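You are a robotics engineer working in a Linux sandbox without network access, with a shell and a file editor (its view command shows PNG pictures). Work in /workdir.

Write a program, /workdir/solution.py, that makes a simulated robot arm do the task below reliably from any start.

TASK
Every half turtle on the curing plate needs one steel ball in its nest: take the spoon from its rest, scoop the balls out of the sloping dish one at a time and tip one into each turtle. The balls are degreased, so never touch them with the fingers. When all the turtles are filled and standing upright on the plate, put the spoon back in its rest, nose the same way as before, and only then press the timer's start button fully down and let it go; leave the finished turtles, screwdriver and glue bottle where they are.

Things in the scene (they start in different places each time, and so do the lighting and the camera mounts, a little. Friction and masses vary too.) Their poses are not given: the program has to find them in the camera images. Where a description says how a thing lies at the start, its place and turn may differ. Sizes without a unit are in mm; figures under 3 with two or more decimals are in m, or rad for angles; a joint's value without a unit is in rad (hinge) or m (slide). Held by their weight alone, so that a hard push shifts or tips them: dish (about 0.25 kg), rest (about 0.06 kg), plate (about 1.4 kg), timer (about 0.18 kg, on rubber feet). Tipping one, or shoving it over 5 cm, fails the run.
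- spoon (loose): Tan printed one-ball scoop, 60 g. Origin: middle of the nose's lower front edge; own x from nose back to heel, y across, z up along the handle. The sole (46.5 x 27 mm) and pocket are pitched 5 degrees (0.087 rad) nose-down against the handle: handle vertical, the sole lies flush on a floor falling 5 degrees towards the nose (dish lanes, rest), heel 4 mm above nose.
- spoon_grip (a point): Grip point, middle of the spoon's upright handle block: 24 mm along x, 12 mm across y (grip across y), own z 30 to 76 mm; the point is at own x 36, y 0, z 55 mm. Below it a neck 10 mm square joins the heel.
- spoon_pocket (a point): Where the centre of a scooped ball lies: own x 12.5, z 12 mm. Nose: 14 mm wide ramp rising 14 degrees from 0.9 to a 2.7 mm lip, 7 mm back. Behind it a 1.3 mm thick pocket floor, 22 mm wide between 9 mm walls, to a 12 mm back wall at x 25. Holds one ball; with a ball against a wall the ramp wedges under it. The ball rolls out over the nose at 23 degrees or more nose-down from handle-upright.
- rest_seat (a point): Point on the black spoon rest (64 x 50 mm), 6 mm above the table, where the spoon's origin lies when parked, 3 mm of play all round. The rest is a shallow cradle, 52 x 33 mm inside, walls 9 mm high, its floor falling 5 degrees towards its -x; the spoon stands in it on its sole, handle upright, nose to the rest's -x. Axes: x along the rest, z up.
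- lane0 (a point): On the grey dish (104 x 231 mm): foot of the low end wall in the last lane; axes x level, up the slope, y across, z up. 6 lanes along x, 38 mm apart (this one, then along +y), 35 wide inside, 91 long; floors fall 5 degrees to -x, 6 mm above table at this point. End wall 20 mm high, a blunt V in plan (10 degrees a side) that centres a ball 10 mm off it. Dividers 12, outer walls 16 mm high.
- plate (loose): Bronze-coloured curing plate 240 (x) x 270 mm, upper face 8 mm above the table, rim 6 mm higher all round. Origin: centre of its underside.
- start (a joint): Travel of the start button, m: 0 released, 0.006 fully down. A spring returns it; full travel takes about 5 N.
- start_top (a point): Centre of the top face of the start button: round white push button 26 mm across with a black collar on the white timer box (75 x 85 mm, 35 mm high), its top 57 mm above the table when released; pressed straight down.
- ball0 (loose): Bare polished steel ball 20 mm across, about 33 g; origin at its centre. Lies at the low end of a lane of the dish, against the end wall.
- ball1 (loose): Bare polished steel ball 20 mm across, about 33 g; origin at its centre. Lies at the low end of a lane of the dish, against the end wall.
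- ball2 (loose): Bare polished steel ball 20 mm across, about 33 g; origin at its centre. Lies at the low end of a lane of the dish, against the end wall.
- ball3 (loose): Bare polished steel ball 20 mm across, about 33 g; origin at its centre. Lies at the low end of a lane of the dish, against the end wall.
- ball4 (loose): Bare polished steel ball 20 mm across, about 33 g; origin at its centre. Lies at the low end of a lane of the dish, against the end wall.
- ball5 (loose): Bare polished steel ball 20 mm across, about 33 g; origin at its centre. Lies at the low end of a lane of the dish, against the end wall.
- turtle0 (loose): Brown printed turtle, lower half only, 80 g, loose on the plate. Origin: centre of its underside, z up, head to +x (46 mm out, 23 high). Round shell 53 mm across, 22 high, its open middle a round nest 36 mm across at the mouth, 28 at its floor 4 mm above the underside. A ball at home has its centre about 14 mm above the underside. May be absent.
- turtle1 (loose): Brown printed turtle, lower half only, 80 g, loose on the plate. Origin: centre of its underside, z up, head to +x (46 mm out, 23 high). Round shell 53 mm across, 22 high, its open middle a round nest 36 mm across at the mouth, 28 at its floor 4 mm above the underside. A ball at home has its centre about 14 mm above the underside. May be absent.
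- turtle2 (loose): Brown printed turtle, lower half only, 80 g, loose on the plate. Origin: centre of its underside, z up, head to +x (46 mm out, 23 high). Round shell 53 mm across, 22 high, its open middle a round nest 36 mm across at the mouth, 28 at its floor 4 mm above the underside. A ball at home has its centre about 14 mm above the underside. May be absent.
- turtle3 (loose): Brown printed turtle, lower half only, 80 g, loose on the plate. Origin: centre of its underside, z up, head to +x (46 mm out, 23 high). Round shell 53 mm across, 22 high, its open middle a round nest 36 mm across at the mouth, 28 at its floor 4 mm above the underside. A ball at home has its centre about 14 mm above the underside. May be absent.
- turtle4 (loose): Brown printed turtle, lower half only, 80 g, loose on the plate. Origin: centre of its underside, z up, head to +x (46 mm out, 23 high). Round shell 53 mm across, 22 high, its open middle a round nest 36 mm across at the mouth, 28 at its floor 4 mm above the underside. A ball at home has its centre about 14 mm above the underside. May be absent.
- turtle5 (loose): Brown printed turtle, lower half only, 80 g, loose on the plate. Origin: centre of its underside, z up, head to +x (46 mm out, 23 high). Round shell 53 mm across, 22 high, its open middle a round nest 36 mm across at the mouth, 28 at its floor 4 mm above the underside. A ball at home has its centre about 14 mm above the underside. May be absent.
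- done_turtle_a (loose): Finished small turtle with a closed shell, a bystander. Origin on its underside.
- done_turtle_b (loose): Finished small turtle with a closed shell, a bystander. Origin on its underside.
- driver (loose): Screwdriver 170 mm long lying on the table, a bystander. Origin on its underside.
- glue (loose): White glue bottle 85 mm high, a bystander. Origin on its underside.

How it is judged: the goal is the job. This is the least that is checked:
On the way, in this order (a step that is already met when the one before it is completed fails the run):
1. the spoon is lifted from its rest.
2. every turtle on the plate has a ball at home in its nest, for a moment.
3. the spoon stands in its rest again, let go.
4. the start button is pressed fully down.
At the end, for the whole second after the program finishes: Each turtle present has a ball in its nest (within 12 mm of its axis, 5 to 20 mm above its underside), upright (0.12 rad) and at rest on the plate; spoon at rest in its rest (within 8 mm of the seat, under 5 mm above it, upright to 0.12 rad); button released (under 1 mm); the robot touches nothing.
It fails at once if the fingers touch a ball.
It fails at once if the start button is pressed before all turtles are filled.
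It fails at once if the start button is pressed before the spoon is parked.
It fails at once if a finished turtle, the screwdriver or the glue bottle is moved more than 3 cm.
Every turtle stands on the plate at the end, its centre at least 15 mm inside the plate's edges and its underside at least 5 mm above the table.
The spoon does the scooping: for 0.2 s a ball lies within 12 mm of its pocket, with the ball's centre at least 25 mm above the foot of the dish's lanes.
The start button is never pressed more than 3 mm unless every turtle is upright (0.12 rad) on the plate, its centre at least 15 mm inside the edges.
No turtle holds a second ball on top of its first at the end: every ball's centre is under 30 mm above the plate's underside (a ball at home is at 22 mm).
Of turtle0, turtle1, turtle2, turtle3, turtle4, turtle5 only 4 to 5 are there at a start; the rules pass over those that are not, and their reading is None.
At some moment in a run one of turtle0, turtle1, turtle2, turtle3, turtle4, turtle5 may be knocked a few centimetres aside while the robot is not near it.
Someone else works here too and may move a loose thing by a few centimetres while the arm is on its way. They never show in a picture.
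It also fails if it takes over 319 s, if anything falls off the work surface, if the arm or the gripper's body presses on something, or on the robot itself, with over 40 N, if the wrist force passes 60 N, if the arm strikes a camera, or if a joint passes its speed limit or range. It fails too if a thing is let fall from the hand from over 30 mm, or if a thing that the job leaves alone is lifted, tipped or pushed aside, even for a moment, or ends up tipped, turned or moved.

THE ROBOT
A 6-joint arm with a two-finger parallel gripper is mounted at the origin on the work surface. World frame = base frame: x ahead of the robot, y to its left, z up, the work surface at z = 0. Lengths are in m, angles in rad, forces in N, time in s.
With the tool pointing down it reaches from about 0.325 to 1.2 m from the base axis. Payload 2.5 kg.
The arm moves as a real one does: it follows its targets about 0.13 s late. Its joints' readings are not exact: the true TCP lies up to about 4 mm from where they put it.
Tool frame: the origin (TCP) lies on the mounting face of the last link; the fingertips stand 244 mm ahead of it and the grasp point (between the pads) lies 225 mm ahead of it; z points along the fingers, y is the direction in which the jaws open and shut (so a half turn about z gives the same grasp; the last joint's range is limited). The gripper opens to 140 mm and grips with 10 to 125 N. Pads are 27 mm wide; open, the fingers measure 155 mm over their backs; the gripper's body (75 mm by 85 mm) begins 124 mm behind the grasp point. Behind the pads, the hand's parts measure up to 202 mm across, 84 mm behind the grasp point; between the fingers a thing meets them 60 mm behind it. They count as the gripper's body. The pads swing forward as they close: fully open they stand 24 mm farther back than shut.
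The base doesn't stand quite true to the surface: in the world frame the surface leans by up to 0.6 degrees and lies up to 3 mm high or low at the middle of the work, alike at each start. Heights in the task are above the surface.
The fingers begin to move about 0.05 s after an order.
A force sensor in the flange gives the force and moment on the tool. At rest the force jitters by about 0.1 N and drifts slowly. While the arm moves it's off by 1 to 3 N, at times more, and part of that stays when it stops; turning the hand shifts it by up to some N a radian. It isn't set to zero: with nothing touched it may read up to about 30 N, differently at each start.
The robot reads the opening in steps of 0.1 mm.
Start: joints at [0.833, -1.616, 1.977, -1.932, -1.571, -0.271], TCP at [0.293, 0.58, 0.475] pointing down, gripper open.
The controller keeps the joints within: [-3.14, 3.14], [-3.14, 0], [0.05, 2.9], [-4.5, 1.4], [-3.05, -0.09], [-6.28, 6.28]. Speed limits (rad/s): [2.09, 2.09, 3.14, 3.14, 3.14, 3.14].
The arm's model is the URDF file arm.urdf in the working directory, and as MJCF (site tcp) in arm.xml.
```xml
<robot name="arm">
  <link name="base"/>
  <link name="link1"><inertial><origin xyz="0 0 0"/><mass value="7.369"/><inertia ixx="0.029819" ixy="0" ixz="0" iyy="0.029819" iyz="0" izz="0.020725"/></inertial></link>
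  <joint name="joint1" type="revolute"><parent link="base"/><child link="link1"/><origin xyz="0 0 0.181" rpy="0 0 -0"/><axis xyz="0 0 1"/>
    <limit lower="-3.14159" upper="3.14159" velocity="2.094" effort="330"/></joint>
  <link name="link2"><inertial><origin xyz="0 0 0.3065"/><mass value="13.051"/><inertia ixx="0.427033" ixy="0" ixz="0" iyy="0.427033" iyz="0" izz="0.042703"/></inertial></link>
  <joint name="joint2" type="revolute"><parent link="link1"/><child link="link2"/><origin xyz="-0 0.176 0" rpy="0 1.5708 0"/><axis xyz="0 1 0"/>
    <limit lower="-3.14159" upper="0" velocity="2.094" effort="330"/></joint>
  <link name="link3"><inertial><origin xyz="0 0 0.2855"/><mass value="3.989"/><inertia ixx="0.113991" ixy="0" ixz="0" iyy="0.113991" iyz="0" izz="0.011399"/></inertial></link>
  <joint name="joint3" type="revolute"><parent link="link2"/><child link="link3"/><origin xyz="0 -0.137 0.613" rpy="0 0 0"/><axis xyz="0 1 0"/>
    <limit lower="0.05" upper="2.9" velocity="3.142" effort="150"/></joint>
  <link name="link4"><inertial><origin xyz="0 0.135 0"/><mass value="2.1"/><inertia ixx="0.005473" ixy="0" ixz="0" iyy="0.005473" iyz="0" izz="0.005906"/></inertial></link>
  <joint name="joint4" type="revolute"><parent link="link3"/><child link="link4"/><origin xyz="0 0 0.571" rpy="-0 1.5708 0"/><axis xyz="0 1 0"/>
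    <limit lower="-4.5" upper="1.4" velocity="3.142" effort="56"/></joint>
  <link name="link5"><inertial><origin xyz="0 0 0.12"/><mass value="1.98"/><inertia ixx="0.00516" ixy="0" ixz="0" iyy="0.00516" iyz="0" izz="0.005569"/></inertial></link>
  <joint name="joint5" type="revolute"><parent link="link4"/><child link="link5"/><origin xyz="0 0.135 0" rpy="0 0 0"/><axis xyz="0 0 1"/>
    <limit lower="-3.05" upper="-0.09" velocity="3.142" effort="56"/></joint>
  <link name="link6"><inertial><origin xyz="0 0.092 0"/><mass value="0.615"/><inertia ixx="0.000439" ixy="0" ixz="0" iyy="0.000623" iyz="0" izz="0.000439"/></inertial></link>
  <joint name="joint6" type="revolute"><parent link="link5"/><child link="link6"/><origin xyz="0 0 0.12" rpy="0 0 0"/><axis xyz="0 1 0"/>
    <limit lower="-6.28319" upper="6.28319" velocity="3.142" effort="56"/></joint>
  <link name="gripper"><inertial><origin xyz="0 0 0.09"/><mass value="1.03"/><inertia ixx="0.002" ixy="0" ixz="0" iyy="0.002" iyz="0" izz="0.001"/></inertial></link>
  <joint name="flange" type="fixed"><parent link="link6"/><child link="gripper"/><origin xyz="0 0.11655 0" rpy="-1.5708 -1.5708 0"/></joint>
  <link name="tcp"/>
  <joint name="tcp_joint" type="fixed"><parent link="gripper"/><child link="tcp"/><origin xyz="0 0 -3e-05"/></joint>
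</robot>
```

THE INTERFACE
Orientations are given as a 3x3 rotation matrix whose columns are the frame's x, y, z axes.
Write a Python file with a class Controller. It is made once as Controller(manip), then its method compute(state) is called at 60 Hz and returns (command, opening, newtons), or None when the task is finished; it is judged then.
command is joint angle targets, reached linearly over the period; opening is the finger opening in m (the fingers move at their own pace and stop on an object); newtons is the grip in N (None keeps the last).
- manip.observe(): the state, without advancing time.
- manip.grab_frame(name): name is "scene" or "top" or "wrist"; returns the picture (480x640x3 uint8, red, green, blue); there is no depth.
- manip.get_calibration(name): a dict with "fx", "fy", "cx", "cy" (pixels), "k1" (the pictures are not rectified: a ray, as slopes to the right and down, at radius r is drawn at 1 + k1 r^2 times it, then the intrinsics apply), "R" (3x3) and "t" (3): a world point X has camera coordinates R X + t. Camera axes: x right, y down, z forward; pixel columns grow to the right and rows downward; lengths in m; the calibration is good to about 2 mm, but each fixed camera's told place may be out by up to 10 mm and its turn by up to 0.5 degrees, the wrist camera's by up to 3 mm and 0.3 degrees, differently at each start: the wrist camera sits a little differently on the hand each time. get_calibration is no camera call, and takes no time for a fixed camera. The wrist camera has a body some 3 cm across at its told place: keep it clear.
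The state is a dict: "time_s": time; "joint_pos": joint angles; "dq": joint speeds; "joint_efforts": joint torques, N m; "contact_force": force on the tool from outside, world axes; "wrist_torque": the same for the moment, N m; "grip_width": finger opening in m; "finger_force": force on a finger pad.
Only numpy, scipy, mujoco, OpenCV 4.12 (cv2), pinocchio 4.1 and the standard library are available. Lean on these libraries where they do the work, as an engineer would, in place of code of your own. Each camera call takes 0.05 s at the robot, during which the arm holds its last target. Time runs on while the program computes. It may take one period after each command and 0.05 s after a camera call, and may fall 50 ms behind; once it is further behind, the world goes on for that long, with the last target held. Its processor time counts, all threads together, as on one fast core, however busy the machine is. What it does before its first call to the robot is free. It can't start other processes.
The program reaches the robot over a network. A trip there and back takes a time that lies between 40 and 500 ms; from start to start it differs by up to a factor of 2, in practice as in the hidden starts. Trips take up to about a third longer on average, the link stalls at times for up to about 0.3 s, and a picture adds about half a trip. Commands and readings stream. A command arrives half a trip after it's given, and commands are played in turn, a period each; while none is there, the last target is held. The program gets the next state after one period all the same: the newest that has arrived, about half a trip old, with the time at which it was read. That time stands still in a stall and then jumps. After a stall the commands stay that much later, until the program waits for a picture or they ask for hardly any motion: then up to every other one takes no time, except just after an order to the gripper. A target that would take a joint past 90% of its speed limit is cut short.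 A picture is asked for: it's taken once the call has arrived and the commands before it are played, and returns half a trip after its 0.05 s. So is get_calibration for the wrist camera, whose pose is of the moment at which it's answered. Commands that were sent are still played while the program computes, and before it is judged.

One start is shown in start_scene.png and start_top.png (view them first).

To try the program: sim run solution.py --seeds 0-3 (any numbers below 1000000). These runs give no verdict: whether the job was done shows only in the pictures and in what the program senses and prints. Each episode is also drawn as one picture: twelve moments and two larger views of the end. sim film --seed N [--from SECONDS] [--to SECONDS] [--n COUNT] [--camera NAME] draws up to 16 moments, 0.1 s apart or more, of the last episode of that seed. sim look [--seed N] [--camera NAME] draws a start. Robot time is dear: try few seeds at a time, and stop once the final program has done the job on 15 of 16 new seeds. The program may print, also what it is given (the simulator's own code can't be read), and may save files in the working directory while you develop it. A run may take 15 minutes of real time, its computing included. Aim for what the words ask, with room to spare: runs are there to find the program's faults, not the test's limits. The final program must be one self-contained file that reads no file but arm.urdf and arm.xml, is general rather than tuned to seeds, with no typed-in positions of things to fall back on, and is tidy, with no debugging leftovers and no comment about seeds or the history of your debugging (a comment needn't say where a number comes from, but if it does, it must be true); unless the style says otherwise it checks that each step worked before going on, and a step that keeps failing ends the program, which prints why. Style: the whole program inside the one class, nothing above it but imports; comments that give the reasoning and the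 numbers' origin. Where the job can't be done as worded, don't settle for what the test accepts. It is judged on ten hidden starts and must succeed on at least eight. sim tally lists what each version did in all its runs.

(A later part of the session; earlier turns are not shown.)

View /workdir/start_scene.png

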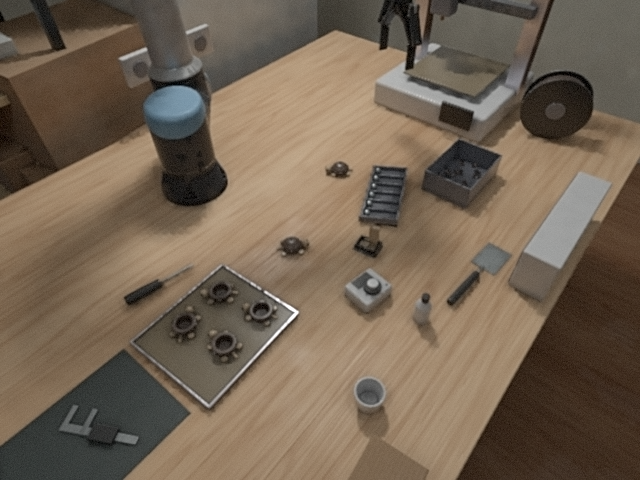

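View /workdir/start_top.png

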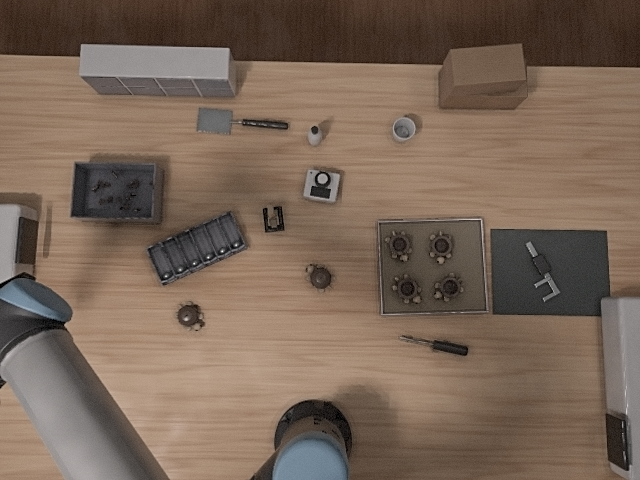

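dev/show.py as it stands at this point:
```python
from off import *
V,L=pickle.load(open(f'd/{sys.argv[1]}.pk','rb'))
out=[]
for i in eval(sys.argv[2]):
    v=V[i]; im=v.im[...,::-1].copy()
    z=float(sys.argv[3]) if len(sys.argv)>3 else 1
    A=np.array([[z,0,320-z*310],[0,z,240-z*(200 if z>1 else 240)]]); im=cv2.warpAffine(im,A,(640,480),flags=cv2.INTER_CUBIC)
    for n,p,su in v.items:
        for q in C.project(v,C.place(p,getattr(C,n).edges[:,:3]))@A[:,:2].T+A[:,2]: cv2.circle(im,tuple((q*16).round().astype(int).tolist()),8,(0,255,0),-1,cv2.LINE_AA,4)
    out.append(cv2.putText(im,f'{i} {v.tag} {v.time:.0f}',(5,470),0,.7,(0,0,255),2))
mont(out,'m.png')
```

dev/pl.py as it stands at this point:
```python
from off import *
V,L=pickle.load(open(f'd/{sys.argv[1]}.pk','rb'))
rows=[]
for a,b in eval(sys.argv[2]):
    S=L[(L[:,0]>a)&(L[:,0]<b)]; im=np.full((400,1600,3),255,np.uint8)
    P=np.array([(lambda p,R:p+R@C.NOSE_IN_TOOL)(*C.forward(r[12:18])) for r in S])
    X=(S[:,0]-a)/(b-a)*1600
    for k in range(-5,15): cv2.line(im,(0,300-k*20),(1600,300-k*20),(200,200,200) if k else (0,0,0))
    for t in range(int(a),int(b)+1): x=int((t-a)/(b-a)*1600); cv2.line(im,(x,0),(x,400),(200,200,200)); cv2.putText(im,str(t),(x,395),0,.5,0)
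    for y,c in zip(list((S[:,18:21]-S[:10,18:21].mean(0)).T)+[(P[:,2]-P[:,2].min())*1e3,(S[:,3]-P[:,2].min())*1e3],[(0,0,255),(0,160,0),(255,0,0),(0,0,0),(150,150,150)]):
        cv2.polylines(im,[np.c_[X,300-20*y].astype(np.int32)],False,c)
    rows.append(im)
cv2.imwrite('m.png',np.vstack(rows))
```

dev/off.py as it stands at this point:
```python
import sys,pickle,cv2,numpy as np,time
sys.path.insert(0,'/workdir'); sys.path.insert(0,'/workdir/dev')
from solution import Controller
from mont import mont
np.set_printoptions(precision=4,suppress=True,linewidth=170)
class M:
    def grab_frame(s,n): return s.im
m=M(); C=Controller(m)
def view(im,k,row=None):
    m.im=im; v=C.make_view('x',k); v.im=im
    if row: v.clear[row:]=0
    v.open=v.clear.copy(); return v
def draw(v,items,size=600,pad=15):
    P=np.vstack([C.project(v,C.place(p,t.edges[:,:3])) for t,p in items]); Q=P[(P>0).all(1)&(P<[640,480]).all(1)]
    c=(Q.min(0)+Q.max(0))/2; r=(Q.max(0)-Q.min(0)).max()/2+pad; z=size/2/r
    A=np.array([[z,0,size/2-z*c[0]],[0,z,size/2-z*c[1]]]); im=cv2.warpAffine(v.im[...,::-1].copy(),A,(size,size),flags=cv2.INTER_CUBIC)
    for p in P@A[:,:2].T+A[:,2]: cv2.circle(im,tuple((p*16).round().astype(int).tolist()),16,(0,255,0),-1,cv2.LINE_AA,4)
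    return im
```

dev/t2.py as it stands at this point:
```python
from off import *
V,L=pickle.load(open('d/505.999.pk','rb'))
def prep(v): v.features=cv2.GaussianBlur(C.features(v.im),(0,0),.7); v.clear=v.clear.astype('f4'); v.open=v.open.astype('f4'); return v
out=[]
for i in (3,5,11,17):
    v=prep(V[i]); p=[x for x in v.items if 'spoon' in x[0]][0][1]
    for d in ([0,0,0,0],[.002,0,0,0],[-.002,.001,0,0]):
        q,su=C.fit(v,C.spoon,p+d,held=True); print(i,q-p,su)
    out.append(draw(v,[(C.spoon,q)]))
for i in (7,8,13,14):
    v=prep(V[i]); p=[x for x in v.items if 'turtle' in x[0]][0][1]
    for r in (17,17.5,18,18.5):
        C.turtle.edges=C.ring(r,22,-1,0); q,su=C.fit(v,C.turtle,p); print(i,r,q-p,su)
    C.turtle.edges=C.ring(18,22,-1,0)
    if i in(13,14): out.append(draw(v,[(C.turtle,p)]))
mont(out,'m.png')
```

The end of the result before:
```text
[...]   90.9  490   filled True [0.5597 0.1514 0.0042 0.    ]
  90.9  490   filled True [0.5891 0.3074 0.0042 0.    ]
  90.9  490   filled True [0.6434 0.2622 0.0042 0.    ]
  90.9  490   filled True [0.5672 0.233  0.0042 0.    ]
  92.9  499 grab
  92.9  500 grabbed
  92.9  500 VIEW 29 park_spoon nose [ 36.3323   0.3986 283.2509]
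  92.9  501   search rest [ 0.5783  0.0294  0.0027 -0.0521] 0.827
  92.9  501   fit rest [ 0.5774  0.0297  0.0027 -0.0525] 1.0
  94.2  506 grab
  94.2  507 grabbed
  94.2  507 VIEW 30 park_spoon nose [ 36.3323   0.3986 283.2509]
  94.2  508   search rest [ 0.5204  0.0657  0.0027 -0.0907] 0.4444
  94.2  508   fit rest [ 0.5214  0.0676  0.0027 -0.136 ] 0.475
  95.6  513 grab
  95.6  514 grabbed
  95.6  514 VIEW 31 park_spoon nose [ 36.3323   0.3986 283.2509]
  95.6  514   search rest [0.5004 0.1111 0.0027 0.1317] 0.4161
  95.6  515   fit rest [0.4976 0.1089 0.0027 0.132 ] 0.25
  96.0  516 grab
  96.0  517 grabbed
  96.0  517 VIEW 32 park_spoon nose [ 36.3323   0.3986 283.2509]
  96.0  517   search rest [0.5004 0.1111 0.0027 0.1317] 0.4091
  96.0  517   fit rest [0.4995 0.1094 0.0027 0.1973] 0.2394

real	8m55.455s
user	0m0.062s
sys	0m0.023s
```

```bash
cd /workdir; python dev/show.py 505.999 "[1,3,18,28,29,30]"; cp m.png m2.png; python dev/pl.py 505.999 "[(32,38),(40,45),(78,84),(92,97)]"
```

View /workdir/m2.png

View /workdir/m.png

```text
Traceback (most recent call last):
  File "/workdir/dev/show.py", line 7, in <module>
    A=np.array([[z,0,320-z*310],[0,z,240-z*(200 if z>1 else 240)]]); im=cv2.warpAffine(im,A,(640,480),flags=cv2.INTER_CUBIC)
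                                                                        ~~~~~~~~~~~~~~^^^^^^^^^^^^^^^^^^^^^^^^^^^^^^^^^^^^^^
cv2.error: OpenCV(4.12.0) /io/opencv/modules/imgproc/src/imgwarp.cpp:2729: error: (-215:Assertion failed) (M0.type() == CV_32F || M0.type() == CV_64F) && M0.rows == 2 && M0.cols == 3 in function 'warpAffine'
```

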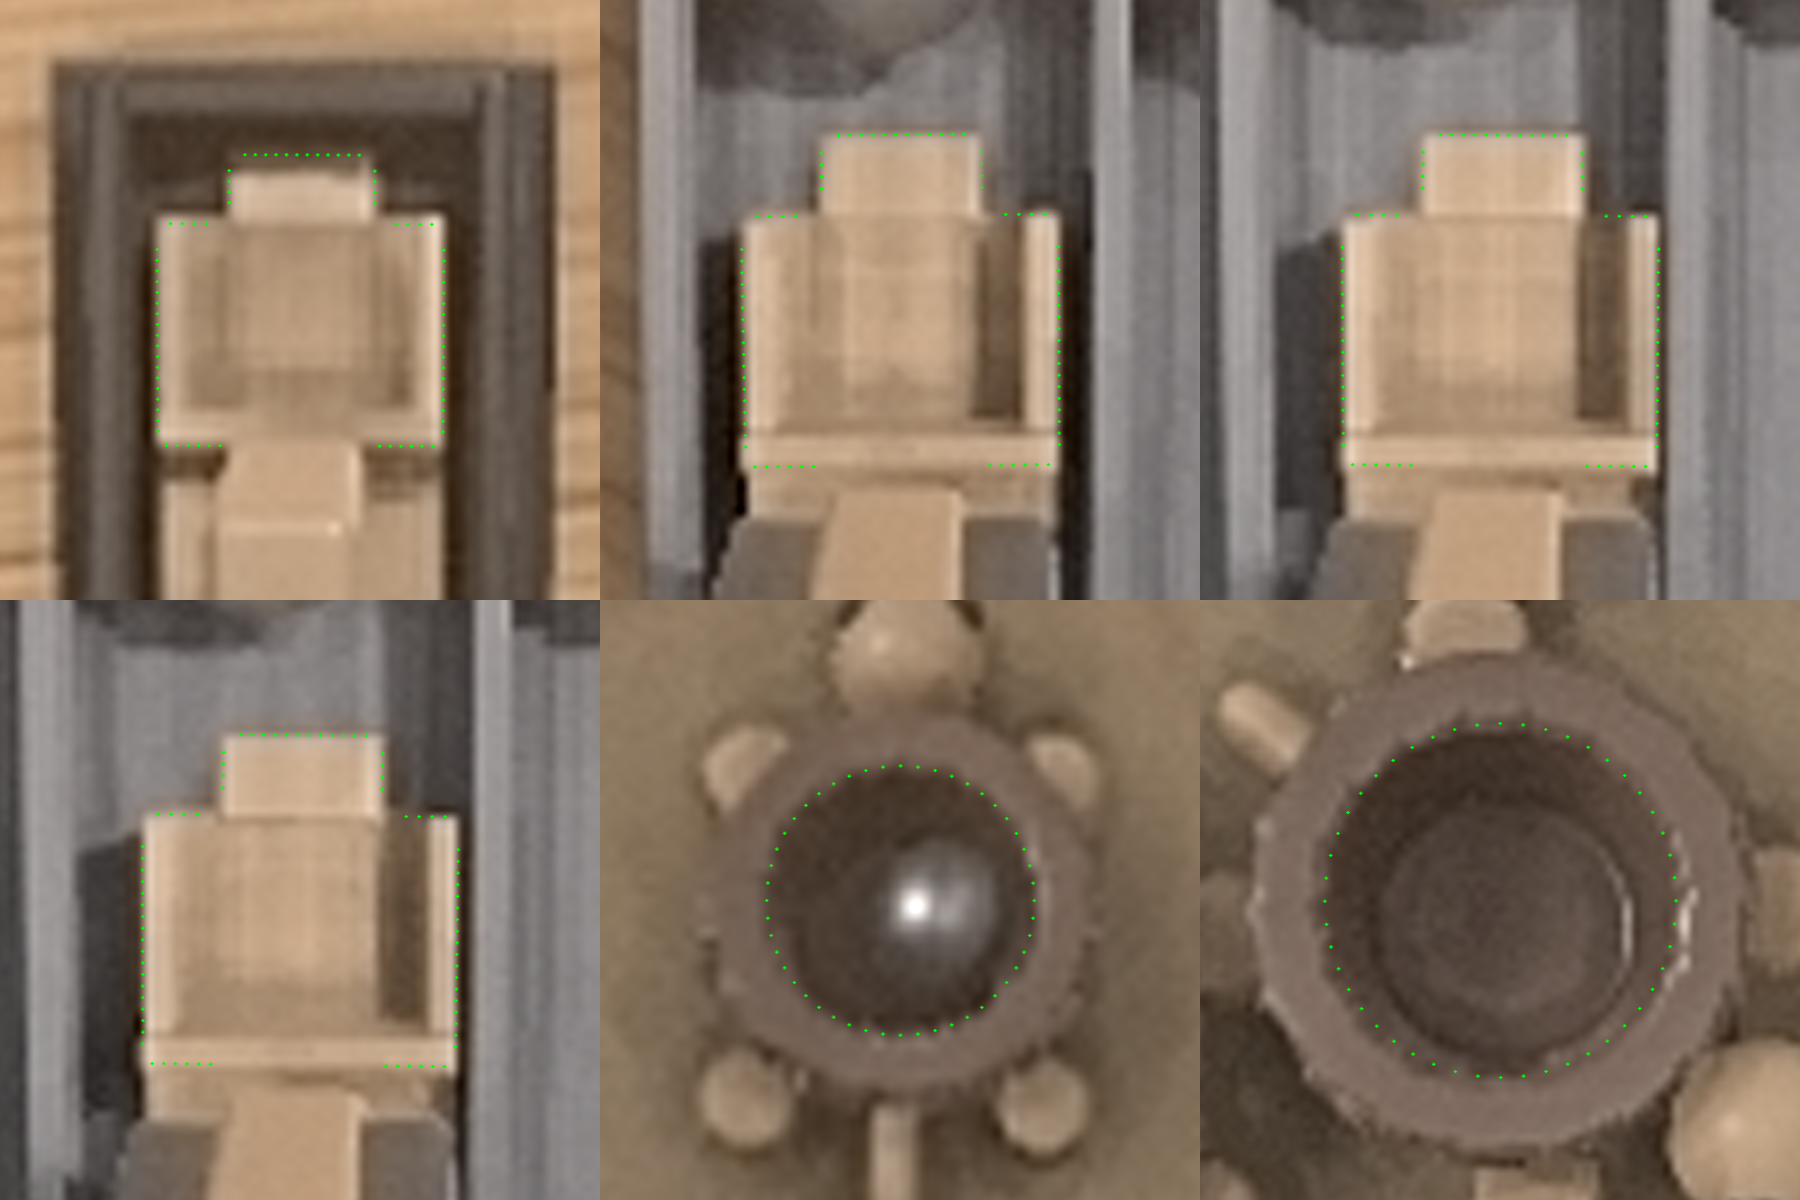

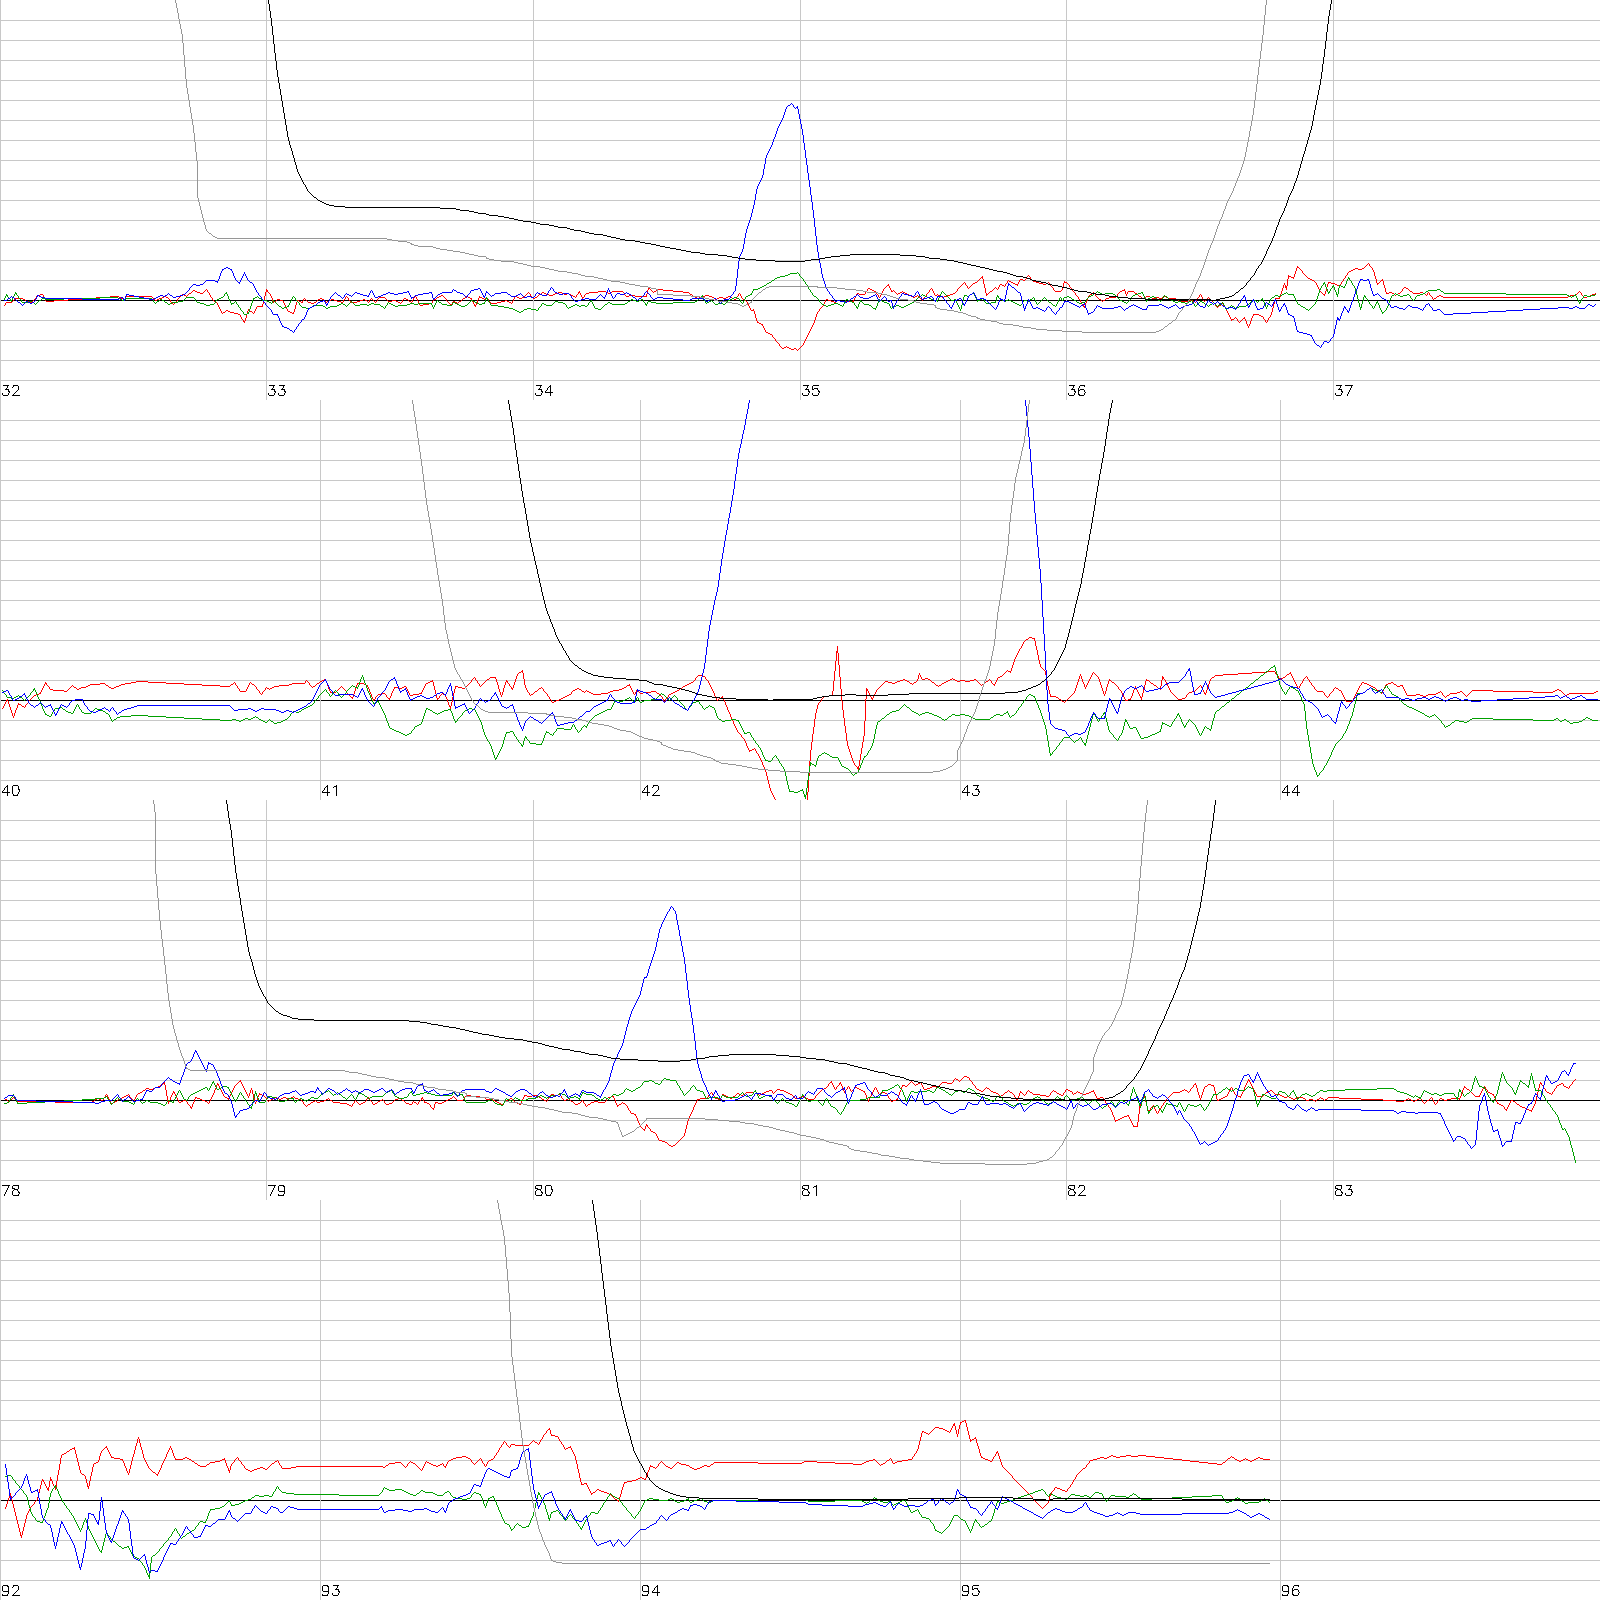

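```bash
cd /workdir; sed -i 's/else 1$/else 1./' dev/show.py; python dev/show.py 505.999 "[1,3,12,18,28,30]"; cp m.png m2.png; python dev/pl.py 505.999 "[(26,29),(55+4,58+4),(73,76),(86,89)]"; cat > dev/t3.py <<'E'
from off import *
V,L=pickle.load(open('d/505.999.pk','rb'))
def prep(v): v.features=cv2.GaussianBlur(C.features(v.im),(0,0),.7); v.clear=v.clear.astype('f4'); v.open=v.open.astype('f4'); return v
from types import SimpleNamespace as NS
for i in (7,8,12,16,22,26,28):
    v=prep(V[i]); p=[x for x in v.items if 'plate' in x[0]][0][1]
    q,su=C.fit(v,NS(edges=C.box(-120,120,-135,135,14,1,0,5),free=[0,1,2,3]),p)
    t=[C.fit(v,NS(edges=C.ring(18,22,-1,0),free=[0,1,2]),x[1])[0][2] for x in v.items if x[0]=='turtle']
    print(i,p,q,su,np.array(t))
E
python dev/t3.py
```

View /workdir/m2.png

View /workdir/m.png

```text
7 [ 0.6223  0.2239 -0.0041 -0.1404] [ 0.6223  0.2241 -0.0058 -0.1402] 0.9468085106382979 [ 0.0006  0.0041  0.0006  0.0098 -0.0031]
8 [ 0.6236  0.2215 -0.0042 -0.1394] [ 0.6241  0.2205 -0.0069 -0.1424] 0.8507462686567164 [0.0102]
12 [ 0.6225  0.2214 -0.0041 -0.1439] [ 0.6231  0.2219 -0.0069 -0.1421] 0.9752066115702479 [0.0114]
16 [ 0.6242  0.2228 -0.0029 -0.1393] [ 0.6238  0.2217 -0.0054 -0.14  ] 0.948905109489051 [0.022]
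22 [ 0.6255  0.2223 -0.0025 -0.1408] [ 0.6253  0.2216 -0.0054 -0.1423] 0.9897959183673469 [0.0116]
26 [ 0.6249  0.2217 -0.0037 -0.1414] [ 0.6252  0.2208 -0.0068 -0.1404] 1.0 [0.009]
28 [ 0.6222  0.2238 -0.0038 -0.1414] [ 0.6223  0.2239 -0.0055 -0.1402] 0.9732620320855615 [-0.0012 -0.0025  0.0123  0.0084 -0.0018]
```

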